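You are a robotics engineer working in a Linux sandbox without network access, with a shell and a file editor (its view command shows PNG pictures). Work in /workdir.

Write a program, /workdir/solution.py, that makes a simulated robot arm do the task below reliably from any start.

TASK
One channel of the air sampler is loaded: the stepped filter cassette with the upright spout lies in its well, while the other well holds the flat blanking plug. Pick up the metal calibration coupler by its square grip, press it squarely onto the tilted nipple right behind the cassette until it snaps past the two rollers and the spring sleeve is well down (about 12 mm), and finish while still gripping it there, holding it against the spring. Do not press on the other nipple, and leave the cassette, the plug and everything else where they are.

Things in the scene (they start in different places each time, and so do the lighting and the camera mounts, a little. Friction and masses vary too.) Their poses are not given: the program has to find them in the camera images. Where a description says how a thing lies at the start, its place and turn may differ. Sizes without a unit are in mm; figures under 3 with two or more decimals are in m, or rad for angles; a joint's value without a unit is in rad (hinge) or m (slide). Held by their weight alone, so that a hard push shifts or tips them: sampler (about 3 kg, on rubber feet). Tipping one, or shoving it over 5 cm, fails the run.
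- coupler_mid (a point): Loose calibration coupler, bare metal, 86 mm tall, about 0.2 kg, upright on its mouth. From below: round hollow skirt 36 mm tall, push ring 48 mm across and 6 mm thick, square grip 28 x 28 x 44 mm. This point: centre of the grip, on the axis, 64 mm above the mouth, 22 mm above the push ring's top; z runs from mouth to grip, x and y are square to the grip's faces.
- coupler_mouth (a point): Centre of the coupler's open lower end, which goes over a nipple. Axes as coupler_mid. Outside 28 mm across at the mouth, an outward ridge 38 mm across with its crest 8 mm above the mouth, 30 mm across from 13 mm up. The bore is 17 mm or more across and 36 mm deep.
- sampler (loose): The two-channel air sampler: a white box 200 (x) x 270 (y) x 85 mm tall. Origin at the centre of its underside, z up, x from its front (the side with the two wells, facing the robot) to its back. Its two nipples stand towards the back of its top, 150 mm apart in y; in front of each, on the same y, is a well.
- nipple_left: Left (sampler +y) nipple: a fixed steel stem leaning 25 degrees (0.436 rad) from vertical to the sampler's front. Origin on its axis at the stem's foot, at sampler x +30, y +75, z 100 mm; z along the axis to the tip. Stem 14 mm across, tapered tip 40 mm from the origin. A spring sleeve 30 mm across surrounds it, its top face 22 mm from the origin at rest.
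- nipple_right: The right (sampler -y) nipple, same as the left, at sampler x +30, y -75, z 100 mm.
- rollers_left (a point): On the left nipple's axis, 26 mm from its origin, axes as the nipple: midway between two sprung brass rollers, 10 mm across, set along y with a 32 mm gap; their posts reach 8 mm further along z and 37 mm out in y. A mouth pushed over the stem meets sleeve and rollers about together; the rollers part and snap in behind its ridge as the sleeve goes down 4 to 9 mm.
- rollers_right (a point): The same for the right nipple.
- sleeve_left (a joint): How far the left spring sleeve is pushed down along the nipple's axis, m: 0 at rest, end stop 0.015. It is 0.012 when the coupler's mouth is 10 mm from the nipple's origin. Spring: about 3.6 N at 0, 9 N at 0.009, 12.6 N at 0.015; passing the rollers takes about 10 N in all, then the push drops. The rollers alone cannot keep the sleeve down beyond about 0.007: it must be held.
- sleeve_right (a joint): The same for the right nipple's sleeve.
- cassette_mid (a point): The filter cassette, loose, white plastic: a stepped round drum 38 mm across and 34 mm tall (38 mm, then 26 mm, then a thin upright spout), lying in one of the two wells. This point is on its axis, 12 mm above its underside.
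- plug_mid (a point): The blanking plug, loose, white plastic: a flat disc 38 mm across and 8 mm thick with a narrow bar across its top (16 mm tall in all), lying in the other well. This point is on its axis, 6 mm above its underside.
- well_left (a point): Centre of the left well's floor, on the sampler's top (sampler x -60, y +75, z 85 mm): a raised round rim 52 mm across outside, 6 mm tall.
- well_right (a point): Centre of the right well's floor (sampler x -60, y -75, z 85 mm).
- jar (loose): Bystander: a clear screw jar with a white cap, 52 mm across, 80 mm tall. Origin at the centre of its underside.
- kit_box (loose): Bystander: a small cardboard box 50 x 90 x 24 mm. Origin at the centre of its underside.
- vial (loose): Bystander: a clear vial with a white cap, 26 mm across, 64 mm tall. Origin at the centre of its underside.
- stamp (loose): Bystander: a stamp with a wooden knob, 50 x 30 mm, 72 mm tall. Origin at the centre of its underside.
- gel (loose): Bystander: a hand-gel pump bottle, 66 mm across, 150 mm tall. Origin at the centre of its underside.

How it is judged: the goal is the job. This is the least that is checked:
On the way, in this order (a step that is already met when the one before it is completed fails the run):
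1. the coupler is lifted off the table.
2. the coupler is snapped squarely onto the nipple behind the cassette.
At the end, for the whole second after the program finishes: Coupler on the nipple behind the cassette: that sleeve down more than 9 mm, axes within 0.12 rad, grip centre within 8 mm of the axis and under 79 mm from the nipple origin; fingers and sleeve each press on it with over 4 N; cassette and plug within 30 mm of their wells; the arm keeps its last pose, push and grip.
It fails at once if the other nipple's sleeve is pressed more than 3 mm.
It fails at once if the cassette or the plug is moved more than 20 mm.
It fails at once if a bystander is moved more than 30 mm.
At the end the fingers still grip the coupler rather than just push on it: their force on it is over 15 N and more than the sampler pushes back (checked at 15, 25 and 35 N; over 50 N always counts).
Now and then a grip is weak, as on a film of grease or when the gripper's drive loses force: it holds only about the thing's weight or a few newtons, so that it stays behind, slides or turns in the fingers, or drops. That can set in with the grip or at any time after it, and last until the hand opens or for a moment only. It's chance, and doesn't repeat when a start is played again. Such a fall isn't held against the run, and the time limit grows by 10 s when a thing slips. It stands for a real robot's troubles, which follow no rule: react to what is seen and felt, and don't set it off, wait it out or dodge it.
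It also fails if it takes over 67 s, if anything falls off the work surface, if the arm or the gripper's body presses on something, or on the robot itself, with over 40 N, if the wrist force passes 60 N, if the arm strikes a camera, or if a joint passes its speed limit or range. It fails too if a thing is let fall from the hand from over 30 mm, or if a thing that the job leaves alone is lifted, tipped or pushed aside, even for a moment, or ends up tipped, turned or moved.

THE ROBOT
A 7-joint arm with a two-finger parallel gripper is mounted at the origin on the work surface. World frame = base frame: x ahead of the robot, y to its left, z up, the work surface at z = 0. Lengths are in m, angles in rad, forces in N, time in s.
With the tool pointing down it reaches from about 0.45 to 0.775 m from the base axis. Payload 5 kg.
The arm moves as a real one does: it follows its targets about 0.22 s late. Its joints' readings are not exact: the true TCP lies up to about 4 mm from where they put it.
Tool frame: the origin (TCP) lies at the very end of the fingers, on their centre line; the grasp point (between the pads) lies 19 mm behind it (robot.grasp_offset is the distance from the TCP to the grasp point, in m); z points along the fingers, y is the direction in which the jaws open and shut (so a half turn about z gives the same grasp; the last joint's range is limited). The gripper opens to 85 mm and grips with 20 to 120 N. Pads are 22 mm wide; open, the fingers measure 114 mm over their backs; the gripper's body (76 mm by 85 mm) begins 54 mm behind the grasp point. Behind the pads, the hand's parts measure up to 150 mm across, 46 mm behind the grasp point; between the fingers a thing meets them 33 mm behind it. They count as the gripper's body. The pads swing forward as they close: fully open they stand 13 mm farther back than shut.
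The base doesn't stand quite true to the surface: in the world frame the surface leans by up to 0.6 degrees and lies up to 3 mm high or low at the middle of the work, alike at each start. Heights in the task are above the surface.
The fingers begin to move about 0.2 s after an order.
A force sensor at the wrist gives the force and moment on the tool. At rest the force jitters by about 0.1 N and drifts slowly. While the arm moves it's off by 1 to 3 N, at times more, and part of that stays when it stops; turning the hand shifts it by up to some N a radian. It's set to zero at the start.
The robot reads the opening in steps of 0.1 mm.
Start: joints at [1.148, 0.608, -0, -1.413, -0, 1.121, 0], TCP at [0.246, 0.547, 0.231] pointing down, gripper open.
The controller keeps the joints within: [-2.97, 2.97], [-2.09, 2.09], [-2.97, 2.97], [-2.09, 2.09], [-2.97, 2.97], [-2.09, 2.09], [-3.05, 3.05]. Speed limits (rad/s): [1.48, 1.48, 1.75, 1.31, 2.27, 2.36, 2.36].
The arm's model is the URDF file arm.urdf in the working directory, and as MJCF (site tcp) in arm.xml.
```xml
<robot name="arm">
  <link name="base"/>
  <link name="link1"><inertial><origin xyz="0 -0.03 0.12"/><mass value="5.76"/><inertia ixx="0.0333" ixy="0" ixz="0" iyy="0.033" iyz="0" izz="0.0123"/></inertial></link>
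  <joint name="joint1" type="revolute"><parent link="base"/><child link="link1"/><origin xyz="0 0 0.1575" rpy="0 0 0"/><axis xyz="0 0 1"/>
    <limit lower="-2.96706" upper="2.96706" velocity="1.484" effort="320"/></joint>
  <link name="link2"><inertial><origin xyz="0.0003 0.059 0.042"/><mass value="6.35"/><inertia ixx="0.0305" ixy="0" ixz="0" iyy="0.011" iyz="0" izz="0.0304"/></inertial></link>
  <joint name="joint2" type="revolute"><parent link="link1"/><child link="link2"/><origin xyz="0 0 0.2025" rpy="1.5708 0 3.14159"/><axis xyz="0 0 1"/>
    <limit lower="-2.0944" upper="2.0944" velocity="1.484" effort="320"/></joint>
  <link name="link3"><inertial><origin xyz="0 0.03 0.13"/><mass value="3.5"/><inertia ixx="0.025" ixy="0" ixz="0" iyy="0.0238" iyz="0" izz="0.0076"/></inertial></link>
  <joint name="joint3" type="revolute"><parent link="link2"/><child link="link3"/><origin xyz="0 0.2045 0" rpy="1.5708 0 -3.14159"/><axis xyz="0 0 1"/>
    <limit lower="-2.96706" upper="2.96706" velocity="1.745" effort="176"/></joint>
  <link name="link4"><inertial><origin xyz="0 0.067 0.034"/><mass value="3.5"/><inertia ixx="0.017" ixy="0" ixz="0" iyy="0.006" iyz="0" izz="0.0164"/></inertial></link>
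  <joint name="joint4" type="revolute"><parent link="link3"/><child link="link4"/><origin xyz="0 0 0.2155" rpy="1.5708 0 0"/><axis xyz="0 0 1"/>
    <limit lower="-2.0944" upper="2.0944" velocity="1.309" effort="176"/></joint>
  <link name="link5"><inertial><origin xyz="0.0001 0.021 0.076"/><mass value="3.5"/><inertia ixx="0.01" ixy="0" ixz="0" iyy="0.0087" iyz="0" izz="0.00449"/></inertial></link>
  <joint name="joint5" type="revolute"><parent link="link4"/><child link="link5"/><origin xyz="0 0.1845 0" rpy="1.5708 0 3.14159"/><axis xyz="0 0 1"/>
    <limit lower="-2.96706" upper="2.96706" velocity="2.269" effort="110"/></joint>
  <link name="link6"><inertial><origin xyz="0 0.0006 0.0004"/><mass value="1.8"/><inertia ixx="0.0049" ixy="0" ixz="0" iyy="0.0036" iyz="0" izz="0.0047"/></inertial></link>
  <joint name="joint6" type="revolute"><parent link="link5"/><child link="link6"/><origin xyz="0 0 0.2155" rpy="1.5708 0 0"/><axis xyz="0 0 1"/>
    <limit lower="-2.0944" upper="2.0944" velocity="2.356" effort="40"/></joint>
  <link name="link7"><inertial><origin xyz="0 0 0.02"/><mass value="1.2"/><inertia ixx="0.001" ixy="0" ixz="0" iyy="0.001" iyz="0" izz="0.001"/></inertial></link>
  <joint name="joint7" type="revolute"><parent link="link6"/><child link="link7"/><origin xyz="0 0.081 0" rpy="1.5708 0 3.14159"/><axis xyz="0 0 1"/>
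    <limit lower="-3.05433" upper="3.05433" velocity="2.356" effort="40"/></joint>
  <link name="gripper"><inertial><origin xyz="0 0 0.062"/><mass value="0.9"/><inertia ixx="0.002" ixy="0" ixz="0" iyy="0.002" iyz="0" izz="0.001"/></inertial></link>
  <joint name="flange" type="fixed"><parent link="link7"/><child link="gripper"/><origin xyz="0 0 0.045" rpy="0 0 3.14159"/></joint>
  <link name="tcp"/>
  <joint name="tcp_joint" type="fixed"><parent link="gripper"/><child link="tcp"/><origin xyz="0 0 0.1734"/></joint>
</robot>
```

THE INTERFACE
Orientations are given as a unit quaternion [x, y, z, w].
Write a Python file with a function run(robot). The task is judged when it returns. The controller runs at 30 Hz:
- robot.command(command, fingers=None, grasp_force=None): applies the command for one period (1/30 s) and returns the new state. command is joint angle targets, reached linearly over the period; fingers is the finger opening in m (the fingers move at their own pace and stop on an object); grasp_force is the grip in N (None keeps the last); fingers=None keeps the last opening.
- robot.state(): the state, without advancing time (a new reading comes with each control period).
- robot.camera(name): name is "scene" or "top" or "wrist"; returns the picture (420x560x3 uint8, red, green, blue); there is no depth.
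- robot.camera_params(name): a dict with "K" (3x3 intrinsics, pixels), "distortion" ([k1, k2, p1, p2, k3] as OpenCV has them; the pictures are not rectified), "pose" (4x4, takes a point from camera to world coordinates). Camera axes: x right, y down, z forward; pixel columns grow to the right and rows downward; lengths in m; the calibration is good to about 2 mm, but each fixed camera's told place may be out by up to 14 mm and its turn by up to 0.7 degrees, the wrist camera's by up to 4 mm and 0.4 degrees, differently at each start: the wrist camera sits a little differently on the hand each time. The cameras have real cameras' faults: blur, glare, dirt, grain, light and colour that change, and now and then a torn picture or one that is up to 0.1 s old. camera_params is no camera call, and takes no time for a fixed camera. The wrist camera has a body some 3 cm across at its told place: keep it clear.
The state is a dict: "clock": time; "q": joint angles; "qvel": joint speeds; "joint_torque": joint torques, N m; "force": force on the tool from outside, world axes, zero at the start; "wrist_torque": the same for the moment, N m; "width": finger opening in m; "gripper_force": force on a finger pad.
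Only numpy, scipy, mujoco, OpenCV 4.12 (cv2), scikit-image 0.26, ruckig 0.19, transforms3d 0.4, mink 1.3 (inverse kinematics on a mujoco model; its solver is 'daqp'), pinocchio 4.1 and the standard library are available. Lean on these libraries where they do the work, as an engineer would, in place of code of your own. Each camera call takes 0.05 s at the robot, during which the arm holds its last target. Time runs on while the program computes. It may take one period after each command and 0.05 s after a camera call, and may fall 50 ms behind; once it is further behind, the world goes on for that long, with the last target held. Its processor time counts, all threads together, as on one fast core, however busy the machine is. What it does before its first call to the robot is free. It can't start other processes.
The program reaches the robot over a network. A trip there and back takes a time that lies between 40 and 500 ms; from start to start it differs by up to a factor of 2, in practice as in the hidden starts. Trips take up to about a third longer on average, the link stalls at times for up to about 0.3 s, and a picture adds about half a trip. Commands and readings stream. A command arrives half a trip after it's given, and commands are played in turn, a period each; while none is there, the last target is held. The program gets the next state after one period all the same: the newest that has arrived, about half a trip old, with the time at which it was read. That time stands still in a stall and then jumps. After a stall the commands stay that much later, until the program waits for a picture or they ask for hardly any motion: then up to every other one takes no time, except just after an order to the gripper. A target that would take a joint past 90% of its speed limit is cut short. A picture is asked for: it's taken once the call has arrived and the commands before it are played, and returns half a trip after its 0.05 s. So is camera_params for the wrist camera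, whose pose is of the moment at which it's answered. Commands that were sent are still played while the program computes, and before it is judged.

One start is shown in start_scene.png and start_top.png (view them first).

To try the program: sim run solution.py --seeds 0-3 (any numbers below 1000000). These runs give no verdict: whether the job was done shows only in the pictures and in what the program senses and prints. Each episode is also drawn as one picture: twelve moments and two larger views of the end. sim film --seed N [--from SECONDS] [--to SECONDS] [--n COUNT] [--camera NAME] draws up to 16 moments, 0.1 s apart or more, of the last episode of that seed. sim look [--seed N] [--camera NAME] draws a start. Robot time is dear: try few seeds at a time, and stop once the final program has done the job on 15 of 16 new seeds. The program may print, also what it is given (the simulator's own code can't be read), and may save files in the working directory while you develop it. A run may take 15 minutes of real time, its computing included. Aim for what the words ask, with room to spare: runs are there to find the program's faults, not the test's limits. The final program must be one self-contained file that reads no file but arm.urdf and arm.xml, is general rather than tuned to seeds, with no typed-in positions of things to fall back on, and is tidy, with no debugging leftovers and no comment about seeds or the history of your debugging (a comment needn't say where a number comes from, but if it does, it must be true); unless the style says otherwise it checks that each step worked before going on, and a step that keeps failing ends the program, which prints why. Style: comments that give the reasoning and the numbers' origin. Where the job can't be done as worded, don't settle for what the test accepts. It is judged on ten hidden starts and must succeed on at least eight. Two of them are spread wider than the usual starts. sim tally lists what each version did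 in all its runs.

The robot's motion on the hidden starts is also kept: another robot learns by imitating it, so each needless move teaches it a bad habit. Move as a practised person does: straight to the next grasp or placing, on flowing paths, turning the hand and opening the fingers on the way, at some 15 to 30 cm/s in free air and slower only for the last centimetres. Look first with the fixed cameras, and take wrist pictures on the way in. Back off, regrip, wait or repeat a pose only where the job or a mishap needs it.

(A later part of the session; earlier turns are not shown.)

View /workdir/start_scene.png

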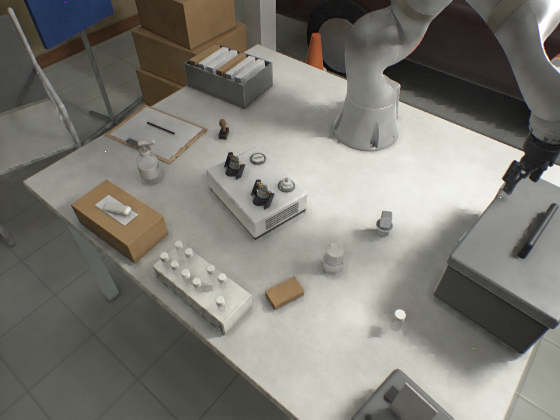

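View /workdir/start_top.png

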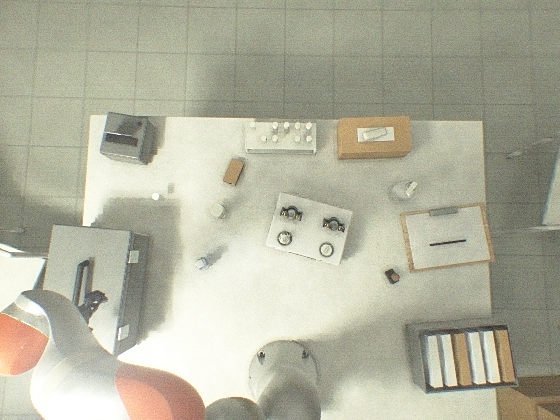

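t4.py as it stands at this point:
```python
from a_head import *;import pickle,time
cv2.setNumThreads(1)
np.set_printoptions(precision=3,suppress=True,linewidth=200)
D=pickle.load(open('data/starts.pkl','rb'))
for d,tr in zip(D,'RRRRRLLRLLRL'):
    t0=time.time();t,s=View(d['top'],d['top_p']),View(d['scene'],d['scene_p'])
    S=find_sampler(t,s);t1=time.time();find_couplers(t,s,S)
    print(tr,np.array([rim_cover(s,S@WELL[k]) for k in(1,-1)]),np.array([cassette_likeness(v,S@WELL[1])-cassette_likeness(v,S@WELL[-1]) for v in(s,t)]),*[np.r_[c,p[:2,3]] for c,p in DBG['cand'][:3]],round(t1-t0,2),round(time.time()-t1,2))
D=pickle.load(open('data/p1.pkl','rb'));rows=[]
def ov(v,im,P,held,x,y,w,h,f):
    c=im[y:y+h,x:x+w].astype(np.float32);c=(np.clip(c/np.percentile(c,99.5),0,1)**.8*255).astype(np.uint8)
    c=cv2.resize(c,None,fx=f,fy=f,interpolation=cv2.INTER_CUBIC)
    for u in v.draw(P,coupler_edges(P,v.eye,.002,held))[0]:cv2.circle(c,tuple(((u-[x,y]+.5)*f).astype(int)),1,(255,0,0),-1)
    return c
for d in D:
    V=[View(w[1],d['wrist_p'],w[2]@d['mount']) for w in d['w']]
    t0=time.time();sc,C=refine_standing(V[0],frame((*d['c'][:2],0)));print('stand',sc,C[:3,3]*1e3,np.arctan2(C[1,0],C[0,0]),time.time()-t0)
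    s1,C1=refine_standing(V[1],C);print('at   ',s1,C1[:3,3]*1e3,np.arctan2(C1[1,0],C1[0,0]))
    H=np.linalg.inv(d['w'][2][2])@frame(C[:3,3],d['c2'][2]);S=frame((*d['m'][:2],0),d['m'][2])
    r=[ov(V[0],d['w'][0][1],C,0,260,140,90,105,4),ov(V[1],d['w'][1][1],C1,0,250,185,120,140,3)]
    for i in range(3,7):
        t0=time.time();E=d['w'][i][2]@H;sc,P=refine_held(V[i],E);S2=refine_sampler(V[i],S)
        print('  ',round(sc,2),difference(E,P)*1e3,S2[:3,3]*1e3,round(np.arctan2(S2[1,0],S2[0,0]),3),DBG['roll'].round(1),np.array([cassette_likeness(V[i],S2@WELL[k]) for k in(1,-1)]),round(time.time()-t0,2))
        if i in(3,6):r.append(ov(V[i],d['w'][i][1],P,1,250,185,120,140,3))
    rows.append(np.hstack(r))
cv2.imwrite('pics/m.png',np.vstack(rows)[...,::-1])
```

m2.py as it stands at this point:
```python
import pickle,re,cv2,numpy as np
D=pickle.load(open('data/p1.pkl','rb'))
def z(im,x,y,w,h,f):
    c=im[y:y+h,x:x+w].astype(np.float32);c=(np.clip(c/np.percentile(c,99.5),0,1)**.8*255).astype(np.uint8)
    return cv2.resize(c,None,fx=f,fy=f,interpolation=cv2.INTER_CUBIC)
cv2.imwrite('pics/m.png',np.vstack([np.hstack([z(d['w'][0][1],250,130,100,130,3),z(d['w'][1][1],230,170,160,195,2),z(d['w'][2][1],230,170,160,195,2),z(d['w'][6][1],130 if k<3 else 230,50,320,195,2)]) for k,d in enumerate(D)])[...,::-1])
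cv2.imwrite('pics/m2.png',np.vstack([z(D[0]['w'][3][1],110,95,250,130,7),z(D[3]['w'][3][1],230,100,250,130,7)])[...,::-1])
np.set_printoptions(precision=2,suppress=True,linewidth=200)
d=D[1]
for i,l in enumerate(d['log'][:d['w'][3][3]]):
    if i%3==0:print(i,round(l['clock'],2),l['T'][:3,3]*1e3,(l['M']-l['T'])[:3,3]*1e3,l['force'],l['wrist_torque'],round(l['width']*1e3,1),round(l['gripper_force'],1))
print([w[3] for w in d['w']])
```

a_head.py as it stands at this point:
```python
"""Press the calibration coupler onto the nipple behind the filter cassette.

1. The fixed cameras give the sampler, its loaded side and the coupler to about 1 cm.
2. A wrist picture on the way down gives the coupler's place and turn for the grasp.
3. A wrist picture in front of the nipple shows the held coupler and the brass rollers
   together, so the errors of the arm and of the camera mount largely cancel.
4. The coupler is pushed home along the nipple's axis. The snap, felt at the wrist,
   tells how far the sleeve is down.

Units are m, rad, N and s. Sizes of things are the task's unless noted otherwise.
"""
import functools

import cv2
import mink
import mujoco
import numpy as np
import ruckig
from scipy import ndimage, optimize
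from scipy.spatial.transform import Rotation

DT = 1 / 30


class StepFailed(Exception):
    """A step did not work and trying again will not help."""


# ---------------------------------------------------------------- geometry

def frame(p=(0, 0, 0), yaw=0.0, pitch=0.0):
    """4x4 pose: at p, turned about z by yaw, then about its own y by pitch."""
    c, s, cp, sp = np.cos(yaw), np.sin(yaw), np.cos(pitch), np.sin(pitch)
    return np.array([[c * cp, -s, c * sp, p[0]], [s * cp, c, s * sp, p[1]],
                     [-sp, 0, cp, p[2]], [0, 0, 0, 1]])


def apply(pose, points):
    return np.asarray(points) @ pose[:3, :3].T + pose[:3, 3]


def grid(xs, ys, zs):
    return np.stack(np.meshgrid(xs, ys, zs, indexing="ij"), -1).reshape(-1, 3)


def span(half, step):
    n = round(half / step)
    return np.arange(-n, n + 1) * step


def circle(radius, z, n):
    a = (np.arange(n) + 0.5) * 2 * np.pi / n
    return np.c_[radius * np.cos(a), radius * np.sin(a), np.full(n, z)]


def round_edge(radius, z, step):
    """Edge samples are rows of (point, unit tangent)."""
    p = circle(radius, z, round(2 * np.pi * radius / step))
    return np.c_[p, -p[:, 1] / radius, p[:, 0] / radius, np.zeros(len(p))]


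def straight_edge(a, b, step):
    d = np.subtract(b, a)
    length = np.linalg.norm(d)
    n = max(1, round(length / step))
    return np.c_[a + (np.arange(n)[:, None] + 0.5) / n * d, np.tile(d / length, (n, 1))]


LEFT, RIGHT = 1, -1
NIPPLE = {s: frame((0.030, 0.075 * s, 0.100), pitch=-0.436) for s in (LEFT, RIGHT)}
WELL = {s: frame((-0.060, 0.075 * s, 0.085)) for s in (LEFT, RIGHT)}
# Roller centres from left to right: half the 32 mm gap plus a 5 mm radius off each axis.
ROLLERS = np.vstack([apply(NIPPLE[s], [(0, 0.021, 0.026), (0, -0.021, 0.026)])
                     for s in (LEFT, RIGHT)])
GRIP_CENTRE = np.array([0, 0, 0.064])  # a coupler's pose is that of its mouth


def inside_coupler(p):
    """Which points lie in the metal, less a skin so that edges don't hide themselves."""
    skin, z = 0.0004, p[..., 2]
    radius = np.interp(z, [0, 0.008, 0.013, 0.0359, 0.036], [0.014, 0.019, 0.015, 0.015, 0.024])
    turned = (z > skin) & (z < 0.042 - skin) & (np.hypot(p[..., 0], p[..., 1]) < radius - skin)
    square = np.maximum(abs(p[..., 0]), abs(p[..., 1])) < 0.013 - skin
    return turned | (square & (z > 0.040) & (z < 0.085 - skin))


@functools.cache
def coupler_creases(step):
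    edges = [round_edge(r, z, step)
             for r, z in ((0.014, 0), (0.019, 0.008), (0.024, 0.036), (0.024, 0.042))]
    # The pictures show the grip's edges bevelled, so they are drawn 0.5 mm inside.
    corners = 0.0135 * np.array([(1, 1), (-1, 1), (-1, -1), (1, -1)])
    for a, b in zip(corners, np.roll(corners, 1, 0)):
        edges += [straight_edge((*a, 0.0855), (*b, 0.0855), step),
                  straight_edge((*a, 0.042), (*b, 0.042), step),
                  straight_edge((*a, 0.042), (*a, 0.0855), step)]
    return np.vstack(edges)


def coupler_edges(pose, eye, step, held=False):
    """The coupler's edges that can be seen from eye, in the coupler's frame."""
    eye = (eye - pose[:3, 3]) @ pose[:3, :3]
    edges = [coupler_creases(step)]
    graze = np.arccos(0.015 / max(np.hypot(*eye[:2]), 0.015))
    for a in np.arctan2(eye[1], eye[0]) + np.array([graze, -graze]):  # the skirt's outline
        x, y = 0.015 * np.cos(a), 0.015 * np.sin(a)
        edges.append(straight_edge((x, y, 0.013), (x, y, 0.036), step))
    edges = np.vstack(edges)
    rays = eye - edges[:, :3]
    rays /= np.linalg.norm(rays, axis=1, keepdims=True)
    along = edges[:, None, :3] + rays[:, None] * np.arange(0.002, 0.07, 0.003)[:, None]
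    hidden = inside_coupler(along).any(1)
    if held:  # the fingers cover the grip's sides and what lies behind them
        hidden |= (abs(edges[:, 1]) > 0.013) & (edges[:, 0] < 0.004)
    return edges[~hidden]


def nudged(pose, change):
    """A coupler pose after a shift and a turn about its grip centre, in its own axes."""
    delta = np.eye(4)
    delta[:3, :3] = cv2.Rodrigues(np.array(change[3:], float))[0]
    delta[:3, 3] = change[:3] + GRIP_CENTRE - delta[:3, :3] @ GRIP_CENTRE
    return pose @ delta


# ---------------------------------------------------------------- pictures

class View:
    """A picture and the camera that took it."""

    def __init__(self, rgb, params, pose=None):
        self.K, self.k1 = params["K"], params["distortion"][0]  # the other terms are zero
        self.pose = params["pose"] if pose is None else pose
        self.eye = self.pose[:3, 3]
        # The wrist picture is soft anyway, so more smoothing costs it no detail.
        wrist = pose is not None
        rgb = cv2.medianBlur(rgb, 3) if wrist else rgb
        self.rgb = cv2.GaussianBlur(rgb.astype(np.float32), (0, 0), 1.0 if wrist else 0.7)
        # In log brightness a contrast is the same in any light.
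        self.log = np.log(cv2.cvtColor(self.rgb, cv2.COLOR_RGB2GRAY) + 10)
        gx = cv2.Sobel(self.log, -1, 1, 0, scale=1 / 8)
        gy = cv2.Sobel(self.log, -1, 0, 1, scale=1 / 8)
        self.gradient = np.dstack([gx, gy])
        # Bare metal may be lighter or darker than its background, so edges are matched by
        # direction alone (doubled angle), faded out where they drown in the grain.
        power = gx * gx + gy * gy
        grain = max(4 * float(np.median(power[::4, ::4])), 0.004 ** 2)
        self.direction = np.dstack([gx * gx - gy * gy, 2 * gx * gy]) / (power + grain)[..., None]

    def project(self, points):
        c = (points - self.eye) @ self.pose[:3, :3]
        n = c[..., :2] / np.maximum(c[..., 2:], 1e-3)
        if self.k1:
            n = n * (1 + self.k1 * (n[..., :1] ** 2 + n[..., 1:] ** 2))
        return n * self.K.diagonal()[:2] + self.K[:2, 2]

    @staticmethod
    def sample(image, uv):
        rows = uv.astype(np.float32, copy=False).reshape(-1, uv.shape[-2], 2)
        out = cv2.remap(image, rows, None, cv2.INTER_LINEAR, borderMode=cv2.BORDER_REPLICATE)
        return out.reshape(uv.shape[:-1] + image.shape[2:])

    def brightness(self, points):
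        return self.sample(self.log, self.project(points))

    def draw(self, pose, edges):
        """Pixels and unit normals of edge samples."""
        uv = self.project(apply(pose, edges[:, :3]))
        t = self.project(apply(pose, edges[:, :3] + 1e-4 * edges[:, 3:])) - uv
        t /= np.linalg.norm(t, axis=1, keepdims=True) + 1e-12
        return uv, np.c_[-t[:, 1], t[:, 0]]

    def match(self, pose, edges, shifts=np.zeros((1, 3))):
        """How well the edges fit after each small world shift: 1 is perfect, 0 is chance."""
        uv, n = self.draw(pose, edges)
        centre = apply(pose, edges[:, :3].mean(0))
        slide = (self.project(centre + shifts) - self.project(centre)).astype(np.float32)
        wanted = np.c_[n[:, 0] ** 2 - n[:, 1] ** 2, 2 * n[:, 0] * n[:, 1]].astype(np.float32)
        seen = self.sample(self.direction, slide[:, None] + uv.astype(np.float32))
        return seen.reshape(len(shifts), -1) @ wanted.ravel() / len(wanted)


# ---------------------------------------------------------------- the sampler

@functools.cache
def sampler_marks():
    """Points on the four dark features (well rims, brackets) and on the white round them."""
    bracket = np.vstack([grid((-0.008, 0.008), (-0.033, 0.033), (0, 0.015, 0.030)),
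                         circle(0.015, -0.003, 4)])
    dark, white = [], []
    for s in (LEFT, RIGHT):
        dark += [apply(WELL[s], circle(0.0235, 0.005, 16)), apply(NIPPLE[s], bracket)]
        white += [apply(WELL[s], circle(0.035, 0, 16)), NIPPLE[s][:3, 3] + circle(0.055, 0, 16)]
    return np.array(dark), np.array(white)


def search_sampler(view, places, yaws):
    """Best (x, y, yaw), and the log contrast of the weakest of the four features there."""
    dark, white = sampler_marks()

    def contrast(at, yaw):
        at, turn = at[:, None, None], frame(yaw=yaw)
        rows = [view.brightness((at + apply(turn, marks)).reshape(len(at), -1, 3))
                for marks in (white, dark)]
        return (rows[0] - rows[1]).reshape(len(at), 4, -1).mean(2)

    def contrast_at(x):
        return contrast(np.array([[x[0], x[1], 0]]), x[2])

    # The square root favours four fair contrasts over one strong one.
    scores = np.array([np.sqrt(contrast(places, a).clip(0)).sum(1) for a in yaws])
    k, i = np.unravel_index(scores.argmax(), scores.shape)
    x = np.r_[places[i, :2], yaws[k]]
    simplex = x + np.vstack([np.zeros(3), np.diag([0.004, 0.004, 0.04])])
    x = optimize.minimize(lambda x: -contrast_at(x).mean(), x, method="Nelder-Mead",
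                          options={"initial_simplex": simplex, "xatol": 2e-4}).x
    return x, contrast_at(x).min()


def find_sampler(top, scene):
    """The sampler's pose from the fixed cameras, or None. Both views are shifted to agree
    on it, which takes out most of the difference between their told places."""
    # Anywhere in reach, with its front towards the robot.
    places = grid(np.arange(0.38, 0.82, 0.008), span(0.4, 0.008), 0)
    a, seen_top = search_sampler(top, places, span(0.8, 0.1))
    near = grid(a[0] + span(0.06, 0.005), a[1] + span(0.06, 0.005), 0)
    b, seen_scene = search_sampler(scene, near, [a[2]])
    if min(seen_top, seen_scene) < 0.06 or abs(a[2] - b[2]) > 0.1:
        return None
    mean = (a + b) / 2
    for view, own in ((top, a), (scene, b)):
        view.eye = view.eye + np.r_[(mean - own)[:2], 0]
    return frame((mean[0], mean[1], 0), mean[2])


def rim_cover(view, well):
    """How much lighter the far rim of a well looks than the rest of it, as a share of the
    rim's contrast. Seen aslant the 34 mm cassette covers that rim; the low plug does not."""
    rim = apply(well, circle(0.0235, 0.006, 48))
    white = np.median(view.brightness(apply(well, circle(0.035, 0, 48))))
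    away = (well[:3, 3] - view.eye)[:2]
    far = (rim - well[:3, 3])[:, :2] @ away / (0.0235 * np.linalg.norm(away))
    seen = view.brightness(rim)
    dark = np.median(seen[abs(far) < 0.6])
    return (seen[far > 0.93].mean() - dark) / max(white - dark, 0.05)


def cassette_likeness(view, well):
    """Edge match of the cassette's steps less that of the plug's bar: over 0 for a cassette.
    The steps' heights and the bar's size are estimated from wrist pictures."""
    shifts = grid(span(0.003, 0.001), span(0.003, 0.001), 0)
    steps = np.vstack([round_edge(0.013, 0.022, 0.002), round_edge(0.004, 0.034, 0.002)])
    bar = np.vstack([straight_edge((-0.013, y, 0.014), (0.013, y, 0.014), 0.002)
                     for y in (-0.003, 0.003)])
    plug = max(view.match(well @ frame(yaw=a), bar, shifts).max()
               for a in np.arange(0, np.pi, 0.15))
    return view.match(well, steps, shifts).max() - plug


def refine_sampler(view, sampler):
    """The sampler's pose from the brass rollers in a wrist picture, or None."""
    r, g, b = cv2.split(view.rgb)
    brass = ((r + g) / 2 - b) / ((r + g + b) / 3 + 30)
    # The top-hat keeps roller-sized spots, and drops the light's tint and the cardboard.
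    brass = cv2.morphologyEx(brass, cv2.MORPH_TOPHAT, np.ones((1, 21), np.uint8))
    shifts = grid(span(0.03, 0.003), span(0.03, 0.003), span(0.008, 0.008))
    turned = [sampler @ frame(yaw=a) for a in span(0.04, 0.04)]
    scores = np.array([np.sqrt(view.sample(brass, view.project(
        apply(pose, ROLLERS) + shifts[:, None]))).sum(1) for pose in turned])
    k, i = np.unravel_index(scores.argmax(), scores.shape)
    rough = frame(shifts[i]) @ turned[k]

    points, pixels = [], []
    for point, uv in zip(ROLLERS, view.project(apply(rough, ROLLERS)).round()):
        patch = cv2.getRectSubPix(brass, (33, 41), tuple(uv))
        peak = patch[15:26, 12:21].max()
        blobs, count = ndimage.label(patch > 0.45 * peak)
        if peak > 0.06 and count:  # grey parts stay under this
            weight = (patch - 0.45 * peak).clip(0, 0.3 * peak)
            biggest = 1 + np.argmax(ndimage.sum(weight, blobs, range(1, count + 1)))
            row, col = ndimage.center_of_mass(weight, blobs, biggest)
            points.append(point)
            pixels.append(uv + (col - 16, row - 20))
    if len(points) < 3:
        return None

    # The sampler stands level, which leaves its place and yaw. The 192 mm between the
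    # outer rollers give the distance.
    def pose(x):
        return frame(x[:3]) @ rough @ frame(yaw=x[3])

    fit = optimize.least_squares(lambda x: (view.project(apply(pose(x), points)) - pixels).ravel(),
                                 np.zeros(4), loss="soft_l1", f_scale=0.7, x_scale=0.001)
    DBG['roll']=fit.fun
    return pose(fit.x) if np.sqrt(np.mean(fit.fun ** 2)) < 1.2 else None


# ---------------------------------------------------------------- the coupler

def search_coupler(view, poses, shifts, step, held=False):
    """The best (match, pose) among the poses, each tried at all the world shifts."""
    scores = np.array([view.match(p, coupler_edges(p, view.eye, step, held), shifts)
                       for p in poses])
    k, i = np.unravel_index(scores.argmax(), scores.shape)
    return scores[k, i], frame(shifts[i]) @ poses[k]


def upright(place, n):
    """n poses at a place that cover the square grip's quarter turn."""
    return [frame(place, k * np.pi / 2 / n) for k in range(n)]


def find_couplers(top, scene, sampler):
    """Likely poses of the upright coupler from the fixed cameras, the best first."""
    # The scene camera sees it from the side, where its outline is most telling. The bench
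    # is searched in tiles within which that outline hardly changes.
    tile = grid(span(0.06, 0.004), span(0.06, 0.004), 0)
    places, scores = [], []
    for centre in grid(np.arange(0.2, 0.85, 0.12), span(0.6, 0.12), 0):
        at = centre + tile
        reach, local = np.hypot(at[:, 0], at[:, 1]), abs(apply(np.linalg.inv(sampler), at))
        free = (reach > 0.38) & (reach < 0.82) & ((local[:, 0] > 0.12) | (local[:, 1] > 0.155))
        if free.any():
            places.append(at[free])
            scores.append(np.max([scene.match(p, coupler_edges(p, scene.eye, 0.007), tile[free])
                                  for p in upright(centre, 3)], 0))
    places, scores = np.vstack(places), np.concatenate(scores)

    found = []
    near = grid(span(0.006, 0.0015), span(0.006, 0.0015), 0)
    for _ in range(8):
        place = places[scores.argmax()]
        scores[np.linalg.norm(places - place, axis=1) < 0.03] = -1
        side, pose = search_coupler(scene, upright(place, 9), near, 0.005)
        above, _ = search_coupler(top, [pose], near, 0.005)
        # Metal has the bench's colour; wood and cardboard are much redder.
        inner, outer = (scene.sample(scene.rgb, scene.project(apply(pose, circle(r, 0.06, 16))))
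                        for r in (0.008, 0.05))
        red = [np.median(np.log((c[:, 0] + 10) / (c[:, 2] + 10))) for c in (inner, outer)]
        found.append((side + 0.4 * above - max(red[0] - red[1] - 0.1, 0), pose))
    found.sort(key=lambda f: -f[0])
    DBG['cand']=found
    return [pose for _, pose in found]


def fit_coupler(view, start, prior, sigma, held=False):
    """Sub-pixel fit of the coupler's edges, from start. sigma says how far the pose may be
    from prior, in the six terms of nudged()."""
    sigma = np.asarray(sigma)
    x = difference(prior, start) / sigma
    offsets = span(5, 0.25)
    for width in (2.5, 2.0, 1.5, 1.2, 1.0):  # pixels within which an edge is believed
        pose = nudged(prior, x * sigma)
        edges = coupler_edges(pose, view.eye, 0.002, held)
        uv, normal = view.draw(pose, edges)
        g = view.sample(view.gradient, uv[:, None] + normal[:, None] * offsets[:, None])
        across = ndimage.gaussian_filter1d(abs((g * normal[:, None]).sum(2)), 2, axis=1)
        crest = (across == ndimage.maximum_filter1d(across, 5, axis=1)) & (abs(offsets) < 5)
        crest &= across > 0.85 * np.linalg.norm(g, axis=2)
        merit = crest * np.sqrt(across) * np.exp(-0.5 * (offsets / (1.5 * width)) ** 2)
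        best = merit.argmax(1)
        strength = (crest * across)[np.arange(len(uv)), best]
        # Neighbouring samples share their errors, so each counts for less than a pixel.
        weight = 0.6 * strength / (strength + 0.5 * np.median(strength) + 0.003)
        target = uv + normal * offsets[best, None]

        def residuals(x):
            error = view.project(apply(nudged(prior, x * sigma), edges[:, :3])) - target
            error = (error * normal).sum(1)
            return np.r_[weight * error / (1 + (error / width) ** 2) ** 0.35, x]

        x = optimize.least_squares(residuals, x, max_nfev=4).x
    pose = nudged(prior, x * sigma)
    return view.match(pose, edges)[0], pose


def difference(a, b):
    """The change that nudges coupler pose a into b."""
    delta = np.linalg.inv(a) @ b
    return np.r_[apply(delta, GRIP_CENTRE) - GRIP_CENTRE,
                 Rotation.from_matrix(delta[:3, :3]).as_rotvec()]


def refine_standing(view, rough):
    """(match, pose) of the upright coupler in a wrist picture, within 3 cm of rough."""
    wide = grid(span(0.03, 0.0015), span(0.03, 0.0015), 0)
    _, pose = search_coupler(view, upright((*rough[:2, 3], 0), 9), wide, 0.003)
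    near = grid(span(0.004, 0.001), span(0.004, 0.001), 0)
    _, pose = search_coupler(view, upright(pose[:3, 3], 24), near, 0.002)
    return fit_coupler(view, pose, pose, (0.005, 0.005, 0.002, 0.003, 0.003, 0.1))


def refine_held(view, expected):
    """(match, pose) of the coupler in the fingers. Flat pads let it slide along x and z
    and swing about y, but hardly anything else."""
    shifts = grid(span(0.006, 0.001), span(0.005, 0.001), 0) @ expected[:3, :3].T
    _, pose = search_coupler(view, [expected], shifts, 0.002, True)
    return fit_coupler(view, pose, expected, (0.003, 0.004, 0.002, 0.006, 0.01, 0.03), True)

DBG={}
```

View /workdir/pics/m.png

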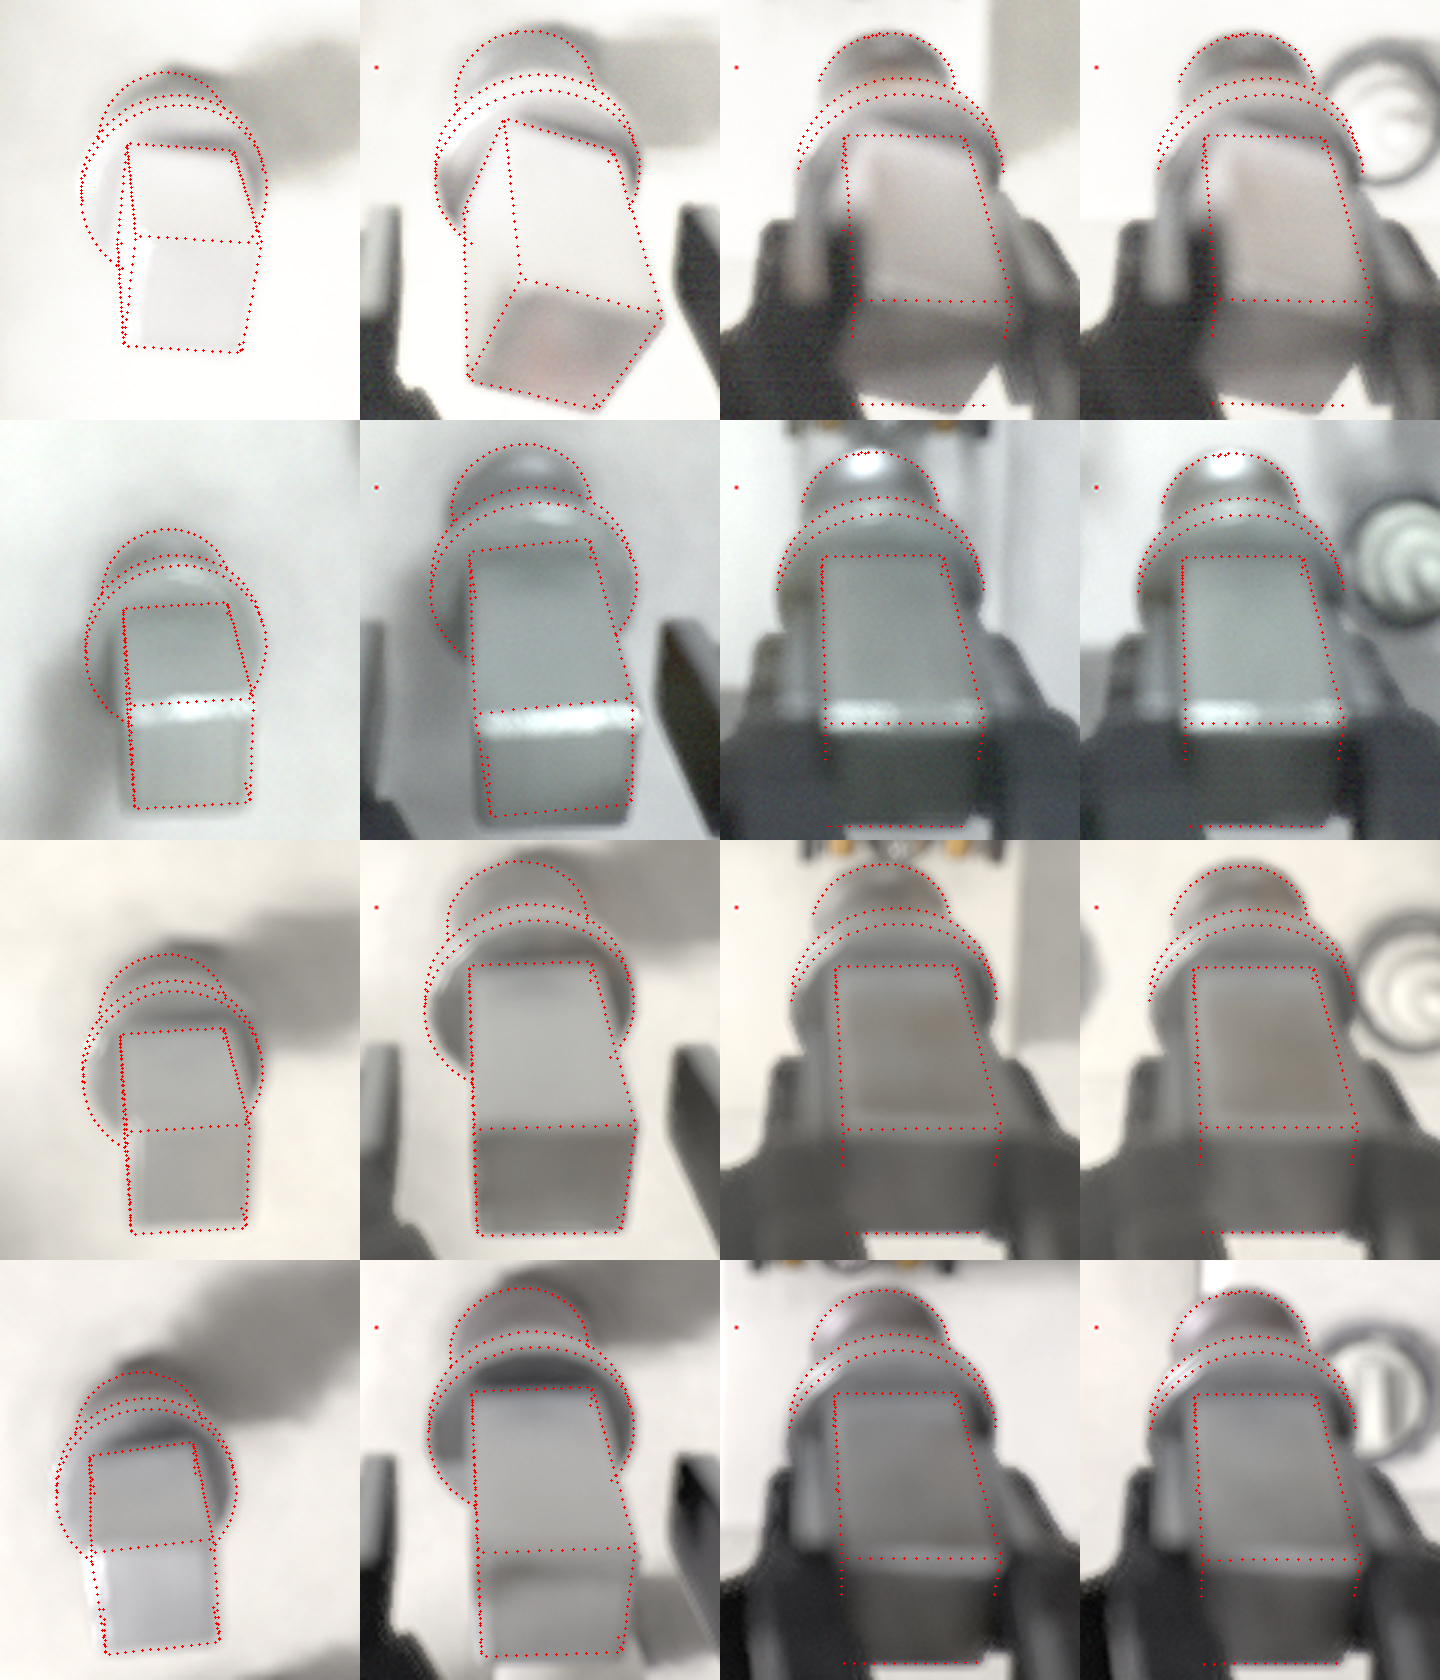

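```bash
cd /workdir; sed -i 's/x = optimize.least_squares(residuals, x, max_nfev=4).x/x = x + optimize.least_squares(lambda dx: residuals(x + dx), np.zeros(6), max_nfev=5).x/; s/    DBG\[.roll.\]=fit.fun/    DBG["roll"]=fit.fun;DBG["px"]=np.array(pixels)/' a_head.py
cat > t5.py <<'E'
from a_head import *;import pickle,time
np.set_printoptions(precision=2,suppress=True,linewidth=200)
D=pickle.load(open('data/p1.pkl','rb'));rows=[]
for d in D:
    V=[View(w[1],d['wrist_p'],w[2]@d['mount']) for w in d['w'][3:]];S=frame((*d['m'][:2],0),d['m'][2]);px=[];SS=[]
    for v in V: SS.append(refine_sampler(v,S));px.append(DBG['px'])
    S2=SS[0].copy();S2[2,3]=0
    for k in range(4):
        r=optimize.least_squares(lambda p:np.concatenate([V[i].project(p)-px[i][k] for i in(0,2,3)]),apply(S,ROLLERS[k]))
        print((apply(np.linalg.inv(S2),r.x)-ROLLERS[k])*1e3,r.fun)
    im=d['w'][6][1];x,y,w,h,f=(130,50,260,220,3) if d is not D[3] else (250,50,260,220,3)
    c=im[y:y+h,x:x+w].astype(np.float32);c=(np.clip(c/np.percentile(c,99.5),0,1)**.8*255).astype(np.uint8)
    c=cv2.resize(c,None,fx=f,fy=f,interpolation=cv2.INTER_CUBIC)
    cs=np.array([(1,1),(-1,1),(-1,-1),(1,-1)])*[.1,.135]
    P=[ROLLERS]+[apply(WELL[s],circle(.026,z,30)) for s in(1,-1) for z in(.006,)]+[apply(NIPPLE[s],np.r_[circle(.015,.022,20),[[0,0,.04]],grid((-.008,0,.008),(-.037,.037),.034)]) for s in(1,-1)]+[straight_edge((*a,.085),(*b,.085),.01)[:,:3] for a,b in zip(cs,np.roll(cs,1,0))]
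    for u in V[3].project(apply(SS[3],np.vstack(P))):cv2.circle(c,tuple(((u-[x,y]+.5)*f).astype(int)),1,(255,0,0),-1)
    rows.append(c)
cv2.imwrite('pics/m2.png',np.vstack([np.hstack(rows[:2]),np.hstack(rows[2:])])[...,::-1])
E
python t5.py; python t4.py | tail -24 | cut -c1-110
```

View /workdir/pics/m2.png

```text
[0.35 2.7  3.6 ] [ 0.32  0.14 -0.06 -0.19 -0.21  0.07]
[-0.76  2.62  4.02] [ 0.15  0.4   0.15 -0.4  -0.28  0.07]
[-0.54 -0.48  3.39] [ 0.22  0.58 -0.    0.37 -0.19 -0.88]
[-0.69 -0.73  3.84] [ 0.05  0.96  0.38 -0.03 -0.43 -0.79]
[-0.29  2.41  2.12] [ 0.11  0.65  0.3  -0.58 -0.4   0.05]
[-1.09  1.56  3.6 ] [ 0.14  0.43  0.22 -0.76 -0.34  0.41]
[-0.59 -0.4   3.42] [-0.01  0.68  0.26  0.16 -0.26 -0.74]
[-0.64 -0.47  4.32] [ 0.09  0.63  0.21 -0.15 -0.29 -0.38]
[-0.32  1.91  4.02] [-0.18  0.35  0.25 -0.11 -0.1  -0.19]
[-0.61  2.22  2.53] [-0.16  0.4   0.3  -0.31 -0.18 -0.02]
[-0.75 -0.64  1.68] [ 0.11  0.7   0.15  0.24 -0.25 -0.84]
[-0.81 -0.82  3.13] [ 0.06  0.73  0.23  0.09 -0.28 -0.71]
[-0.69 -0.12  2.56] [-0.07  0.64  0.27  0.32 -0.21 -0.87]
[-0.37 -0.03  3.9 ] [-0.    0.52  0.23 -0.07 -0.24 -0.37]
[-0.93 -2.51  5.56] [ 0.06  0.45  0.15 -0.2  -0.21 -0.18]
[-0.88 -2.99  4.87] [ 0.12  1.17  0.2   0.75 -0.31 -1.76]
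stand 0.41510954 [442.899 282.438   1.205] -0.06987055070182212 0.10073518753051758
at    0.6056419 [442.649 281.315   1.805] 1.4741861099990305
   0.56 [ -1.484  -1.358   0.686   1.668  -1.034 -18.843] [ 640.177 -191.004    9.084] -0.295 [-0.3  0.4  0.5 
   0.56 [ -1.504  -1.404   0.625   1.857   0.121 -20.51 ] [ 640.301 -190.511    8.583] -0.298 [-0.3  0.1  0.5 
   0.58 [ -3.087  -2.101  -0.159   0.946   0.212 -22.467] [ 639.076 -190.566    7.716] -0.298 [-0.3  0.4  0.8 
   0.57 [ -1.76   -1.383   0.452   2.357  -0.092 -24.053] [ 639.103 -189.694    8.335] -0.304 [-0.3  0.4  0.6 
stand 0.5284275 [618.496 238.449   0.277] 0.6560845041489198 0.0910031795501709
at    0.63455594 [618.462 238.365   0.965] 0.6568370186092187
   0.69 [-1.216  2.944  2.226 -0.101 -6.621  3.165] [582.971 -92.461   6.931] 0.258 [-0.2  0.4  0.3 -0.6 -0.3 
   0.66 [-1.225  2.917  2.301  0.07  -6.838  4.22 ] [583.529 -91.804   6.56 ] 0.261 [-0.2  0.3  0.4 -0.8 -0.2 
   0.71 [-1.455  2.855  2.066 -0.911 -6.413  5.075] [581.63  -92.784   6.388] 0.262 [-0.2  0.4  0.4 -0.7 -0.2 
   0.67 [-1.644  2.834  1.959  0.093 -4.404  7.178] [581.703 -92.311   6.762] 0.255 [-0.2  0.1  0.2 -0.1 -0.1 
stand 0.5905947 [495.115 252.918  -0.585] 1.3457156767943572 0.08881688117980957
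at    0.76874065 [496.938 253.938   1.915] 1.3446646262288582
   0.61 [-0.297  0.383  1.116  0.178 -5.307 10.232] [ 586.911 -132.997    7.327] -0.255 [-0.1  0.1  0.2 -0.1 -
   0.57 [-0.691  0.19   0.874  0.432 -4.081 10.671] [ 587.715 -132.534    7.224] -0.255 [ 0.   0.1 -0.  -0.3 -
   0.65 [ 0.014  0.475  1.334  0.312 -6.208  7.048] [ 585.721 -132.484    7.226] -0.257 [-0.1  0.3  0.2 -0.4 -
   0.66 [ 0.085  0.22   1.423  0.957 -5.056  6.256] [ 585.774 -131.629    7.145] -0.261 [-0.2  0.1  0.4  0.  -
stand 0.6110216 [593.381 268.896   0.054] 1.1627795032059423 0.09868359565734863
at    0.73145896 [593.831 269.329   1.783] 1.1213792325427263
   0.59 [-0.001  0.482  2.105  1.393 -0.782  1.901] [ 552.452 -202.649    8.897] 0.028 [-0.3 -0.   0.6  0.2 -0
   0.58 [-1.033  0.047  1.515  1.322 -1.258  5.027] [ 552.998 -202.037    8.615] 0.025 [-0.3 -0.4  0.5  1.1 -0
   0.64 [-0.358  0.352  1.927  2.233 -1.748  1.075] [ 551.176 -202.487    8.602] 0.029 [-0.3 -0.   0.8  0.2 -0
   0.65 [-0.571  0.364  1.843  1.958 -2.877  2.123] [ 550.349 -201.074    9.599] 0.025 [-0.3 -0.6  0.6  0.6 -0
```

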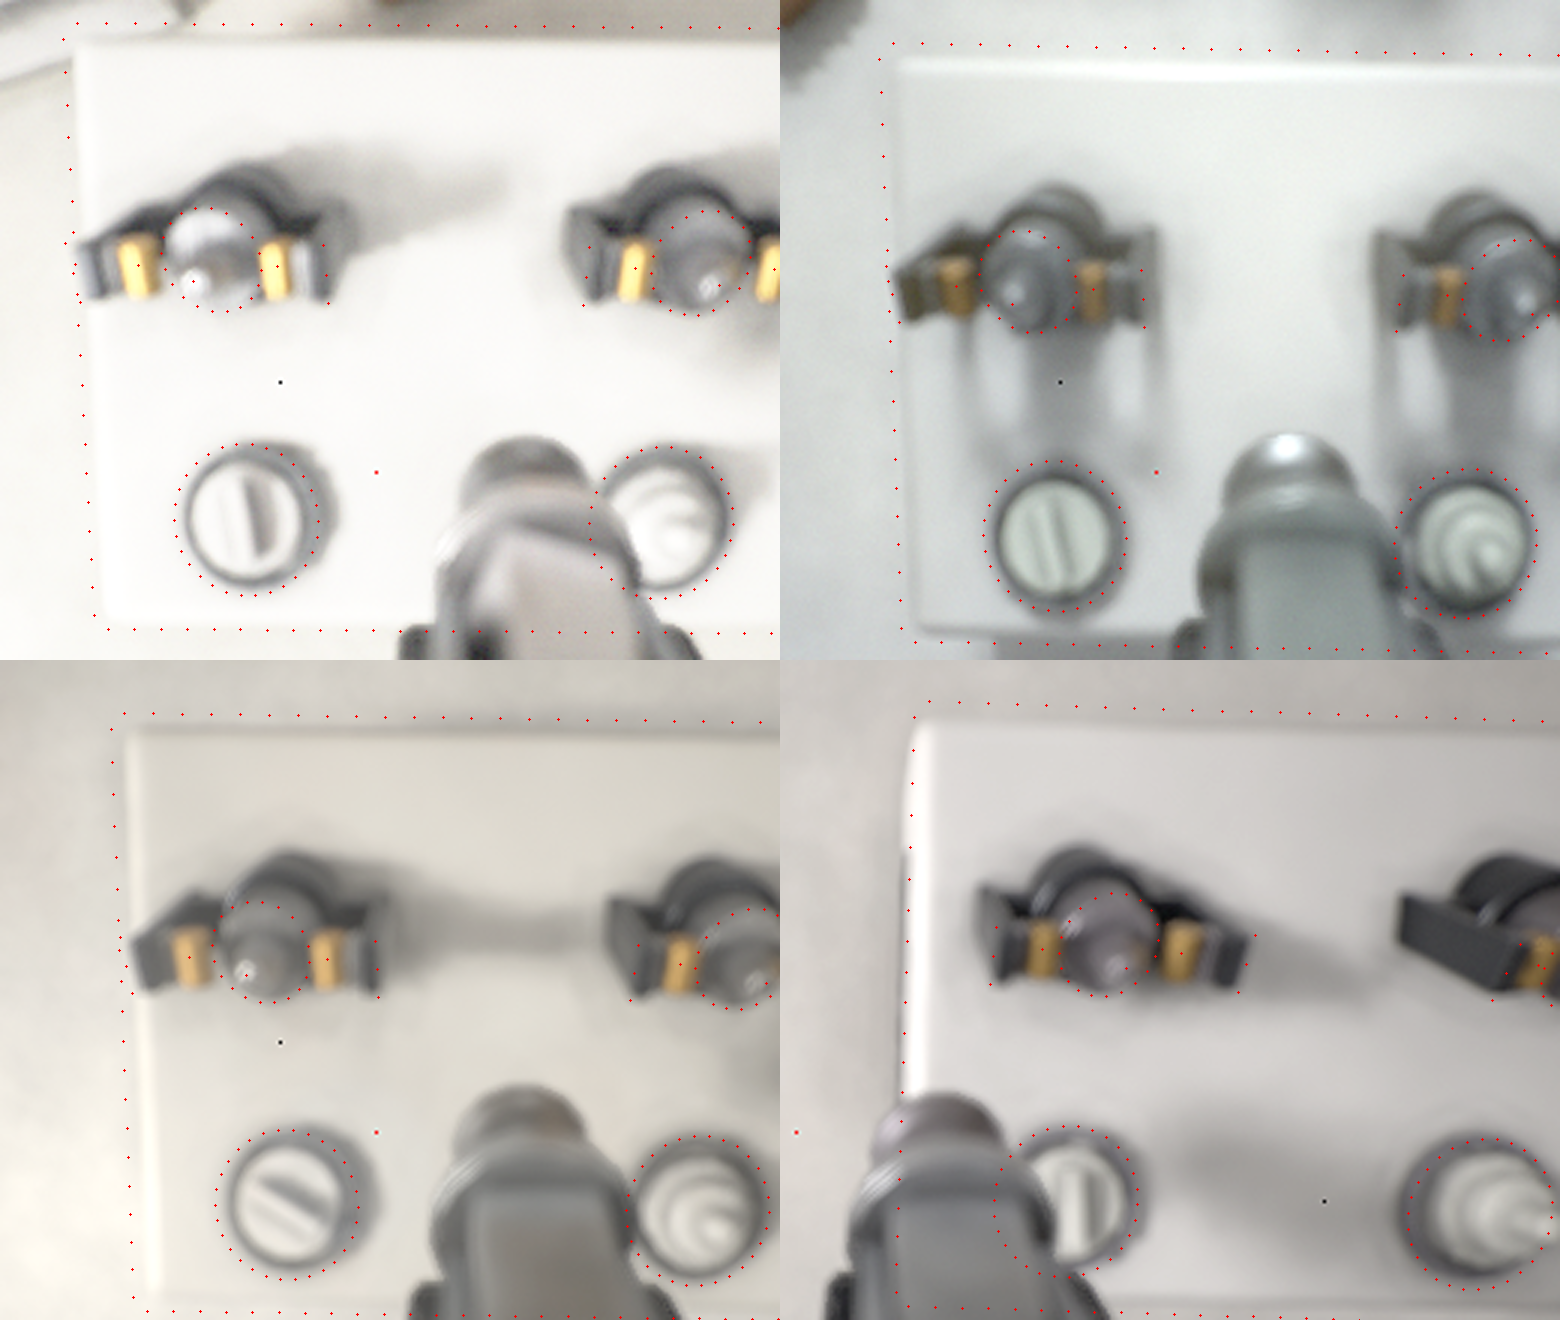

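```bash
cd /workdir; cat > p2.py <<'E'

import pickle
Rot=Rotation
DOWN=np.diag([1.,-1,-1,1])
def run(robot):
    cv2.setNumThreads(1)
    arm=Arm(robot);d={}
    for n in('top','scene'):d[n]=robot.camera(n);d[n+'_p']=robot.camera_params(n)
    wp=d['wrist_p']=robot.camera_params('wrist');mount=np.linalg.inv(arm.T)@wp['pose'];d['w']=[]
    S=find_sampler(View(d['top'],d['top_p']),View(d['scene'],d['scene_p']))
    arm.fingers=0.
    for i,(x,y,z,yaw,p) in enumerate([(-.04,.075,.24,0,-.2),(-.04,-.075,.24,0,-.2),(-.12,-.075,.22,0,-.2),(-.12,.075,.22,0,-.2),(-.06,0,.17,0,-.2),(-.06,0,.36,0,-.2),(-.04,0,.25,.8,-.2),(-.04,0,.25,-.8,-.2),(-.02,0,.25,0,.15),(-.1,0,.25,0,0)]):
        T=S@frame((x,y,z),yaw,p)@DOWN
        arm.go(T);arm.hold(1.3);im=robot.camera('wrist');d['w'].append(('',im,arm.fk(arm.state['q']),len(arm.log)))
    d.update(S=S,mount=mount,log=arm.log)
    k='%d'%(abs(d['top_p']['pose'][0,3])*1e8);print('KEY',k)
    pickle.dump(d,open('data/p2_%s.pkl'%k,'wb'))
E
cat a_head.py mot.py p2.py > probe2.py; sim run probe2.py --seeds 9-10 | grep -E "ran|KEY|rror"
cat > t6.py <<'E'
from a_head import *;import pickle,glob
np.set_printoptions(precision=2,suppress=True,linewidth=200)
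D=[pickle.load(open(f,'rb')) for f in glob.glob('data/p2_*')];O=[]
for j,d in enumerate(D):
    n=d['w'][1][3];print(np.array([(l['M']-l['T'])[1,3]*1e3 for l in d['log'][n-40:n]]));print(np.array([(d['log'][n-1]['T']-l['T'])[1,3]*1e3 for l in d['log'][n-52:n-36]]), d['log'][n]['clock']-d['log'][n-1]['clock'])
    for w in d['w']:
        v=View(w[1],d['wrist_p'],w[2]@d['mount']);S=refine_sampler(v,d['S'])
        if S is None or len(DBG['px'])<4: print('none');continue
        P=list(ROLLERS);U=list(DBG['px'])
        for s in(1,-1):
            uv=v.project(apply(S@WELL[s],circle(.0225,.005,48)));ui=v.project(apply(S@WELL[s],circle(.029,.0,48)));G=grid(span(5,.2),span(5,.2),0)[:,None,:2]
            c=v.sample(v.log,ui+G)-v.sample(v.log,uv+G);i=np.sqrt(c.clip(0)).mean(1).argmax()
            if (c[i]>0).mean()>.85: P.append(apply(WELL[s],[0,0,.005]));U.append(v.project(apply(S,P[-1]))+G[i,0])
        print(S[:3,3]*1e3,len(P),(np.array(U)-v.project(apply(S,P))).ravel());O.append((j,w[2],np.array(P),np.array(U)))
def T6(x):
    T=np.eye(4);T[:3,:3]=Rotation.from_rotvec(x[3:]*1e-3).as_matrix();T[:3,3]=x[:3]*1e-3;return T
K=D[0]['wrist_p']['K']
for sg in ([1e-3]*5,[10,10,1e-3,1e-3,1e-3],[10,10,5,5,1e-3],[10,10,5,5,100]):
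    def res(x):
        r=[x[:5]/sg]
        for j,M,P,U in O:
            y=x[5+12*j:];c=apply(np.linalg.inv(M@D[j]['mount']@T6(y[:6]))@D[j]['S']@T6(y[6:12]),P);n=c[:,:2]/c[:,2:]
            n=n*(1+x[4]*1e-3*(n*n).sum(1,keepdims=True));r.append((n*(K.diagonal()[:2]+x[:2])+K[:2,2]+x[2:4]-U).ravel()/.5)
        for j in range(len(D)):y=x[5+12*j:];r+=[y[:6]/[2,2,2,4,4,4],y[9:11]/8]
        return np.concatenate(r)
    f=optimize.least_squares(res,np.zeros(5+12*len(D)),loss='soft_l1');print(round(f.cost,1),len(f.fun),f.x[:5]);print(f.x[5:].reshape(-1,12))
E
python t6.py
```

```text
seed 9: ran (36.34 s, 0.76 s of it while the program computed)
    KEY 39031534
seed 10: ran (35.07 s, 0.74 s of it while the program computed)
    KEY 41236279
[66.19 58.8  51.57 46.33 42.96 34.99 26.48 23.94 20.42 13.59 10.54  8.05  5.66  4.56  3.38  2.71  2.15  1.58  1.18  0.86  0.54  0.37  0.29  0.23  0.19  0.14  0.06  0.06  0.04  0.03  0.02  0.02  0.02
  0.01  0.01  0.01 -0.01  0.    0.   -0.01]
[-27.01 -21.15 -16.05 -11.72  -8.16  -5.36  -3.28  -1.83  -0.88  -0.34  -0.08  -0.     0.     0.     0.     0.  ] 0.6333000000000002
[656.75 -47.06   8.77] 6 [ 0.27  0.16 -0.56 -0.35  0.48  0.48 -0.22 -0.25  0.6   0.    0.8   0.4 ]
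[658.5  -46.84   8.22] 6 [ 0.21 -0.55 -0.41  1.07  0.37 -0.13 -0.18 -0.03  0.2   0.4   0.8   0.6 ]
[657.15 -47.9    7.97] 6 [ 0.15 -0.46 -0.26  0.59  0.22  0.15 -0.11 -0.22  0.   -0.6   1.2   0.8 ]
[655.42 -47.96   9.22] 6 [ 0.25  0.13 -0.55 -0.23  0.62  0.19 -0.29 -0.1   0.4  -0.8   0.    0.4 ]
[657.02 -47.32   8.84] 6 [-0.04 -0.45 -0.03  0.47  0.31  0.43 -0.23 -0.45  1.2   0.4   1.4   0.2 ]
[658.6  -47.13   7.64] 6 [ 0.08 -0.04 -0.13 -0.05  0.11  0.44 -0.06 -0.3   0.    0.4   0.4   1.2 ]
[657.96 -46.72   8.56] 5 [ 0.5  -0.21 -0.64  0.16 -0.21  0.49  0.29 -0.41 -0.    1.  ]
[657.55 -46.72   8.81] 5 [-0.09 -0.13  0.08  0.19  0.09 -0.1  -0.09  0.04  1.4   0.2 ]
[659.48 -46.24   8.66] 6 [ 0.1   0.07 -0.27 -0.03  0.6  -0.18 -0.33  0.14  1.2   1.6   1.4   1.2 ]
[657.52 -47.88   9.05] 6 [ 0.26 -0.55 -0.39  0.57  0.11  0.44 -0.01 -0.45  0.8   0.4   1.    0.6 ]
[50.88 40.67 34.41 31.48 27.32 22.31 15.04 12.51  9.67  7.9   5.16  4.15  3.08  2.45  1.68  1.25  0.98  0.67  0.5   0.36  0.3   0.17  0.14  0.11  0.07  0.05  0.03  0.02  0.02  0.01  0.01  0.01  0.
  0.   -0.    0.   -0.01  0.   -0.01  0.  ]
[-26.7  -20.91 -15.87 -11.58  -8.06  -5.3   -3.25  -1.81  -0.87  -0.33  -0.08  -0.     0.     0.     0.     0.  ] 0.4916999999999998
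[ 612.08 -160.32    5.03] 6 [ 0.23  0.22 -0.38 -0.48  0.21  0.61 -0.09 -0.29  1.6  -0.2   0.8   0.2 ]
[ 613.17 -160.63    5.75] 6 [ 0.23 -0.4  -0.44  0.55  0.41  0.04 -0.2  -0.13  1.8   0.    0.   -0.2 ]
[ 612.05 -160.64    6.06] 6 [-0.02 -0.4  -0.1   0.59  0.58 -0.02 -0.37 -0.09  3.   -0.6   1.   -0.4 ]
[ 610.91 -160.68    4.74] 6 [ 0.35 -0.07 -0.67  0.    0.32  0.35 -0.13 -0.26  1.6  -0.4   1.2  -0.6 ]
[ 611.9  -160.84    5.25] 6 [ 0.35 -0.13 -0.61  0.1   0.23  0.21 -0.07 -0.18  2.8  -0.4   0.8  -0.4 ]
[ 613.02 -159.65    5.54] 6 [ 0.13 -0.11 -0.22  0.06  0.18  0.29 -0.09 -0.23  1.4   0.2   0.2   0.4 ]
[ 609.91 -162.72    5.08] 5 [ 0.25  0.16 -0.27 -0.37 -0.22  0.57  0.24 -0.29  1.2   2.  ]
[ 616.68 -160.77    5.62] 5 [-0.05 -0.39 -0.04  0.47  0.36  0.13 -0.26 -0.18  0.6   0.2 ]
[ 612.61 -160.74    7.34] 6 [ 0.13  0.48 -0.12 -0.87 -0.17  0.06  0.16  0.09  1.6   0.2  -0.2   1.  ]
[ 611.69 -160.87    5.77] 6 [ 0.23 -0.27 -0.33  0.2   0.09  0.6  -0.   -0.47  2.    0.    0.4   0.2 ]
121.5 253 [ 0. -0.  0. -0. -0.]
[[ -0.98  -1.97   3.51  -4.48   1.64  -9.06 -10.28 -10.34   4.3  -10.33  18.37  -2.31]
 [  2.31  -3.08  -1.7   -1.58   6.53  -6.12   1.89 -12.65   6.22 -11.8    4.96   5.72]]
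111.8 253 [ 1.17 -0.67  0.   -0.   -0.  ]
[[ -0.97  -1.72   3.08  -4.1    2.04  -9.18 -10.85 -10.42   3.88 -10.4   23.77  -2.26]
 [  2.17  -2.8   -1.88  -1.38   7.43  -5.85   1.3  -12.46   5.76  -9.48   9.99   5.39]]
108.5 253 [ 0.3  -1.39  1.14 -1.01 -0.  ]
[[ -0.55  -2.05   4.28  -1.33   5.19  -9.08 -10.79 -10.77   3.87 -13.24  22.96  -2.25]
 [  2.65  -3.29  -0.84   0.93  10.27  -5.55   1.4  -12.76   5.87 -11.93   9.2    5.23]]
108.4 253 [ 0.31 -1.38  0.99 -0.9  -1.63]
[[ -0.55  -2.04   4.35  -1.79   4.57  -9.09 -10.75 -10.74   3.91 -13.03  22.53  -2.21]
 [  2.67  -3.27  -0.79   0.5    9.59  -5.61   1.42 -12.74   5.91 -11.87   8.93   5.27]]
```

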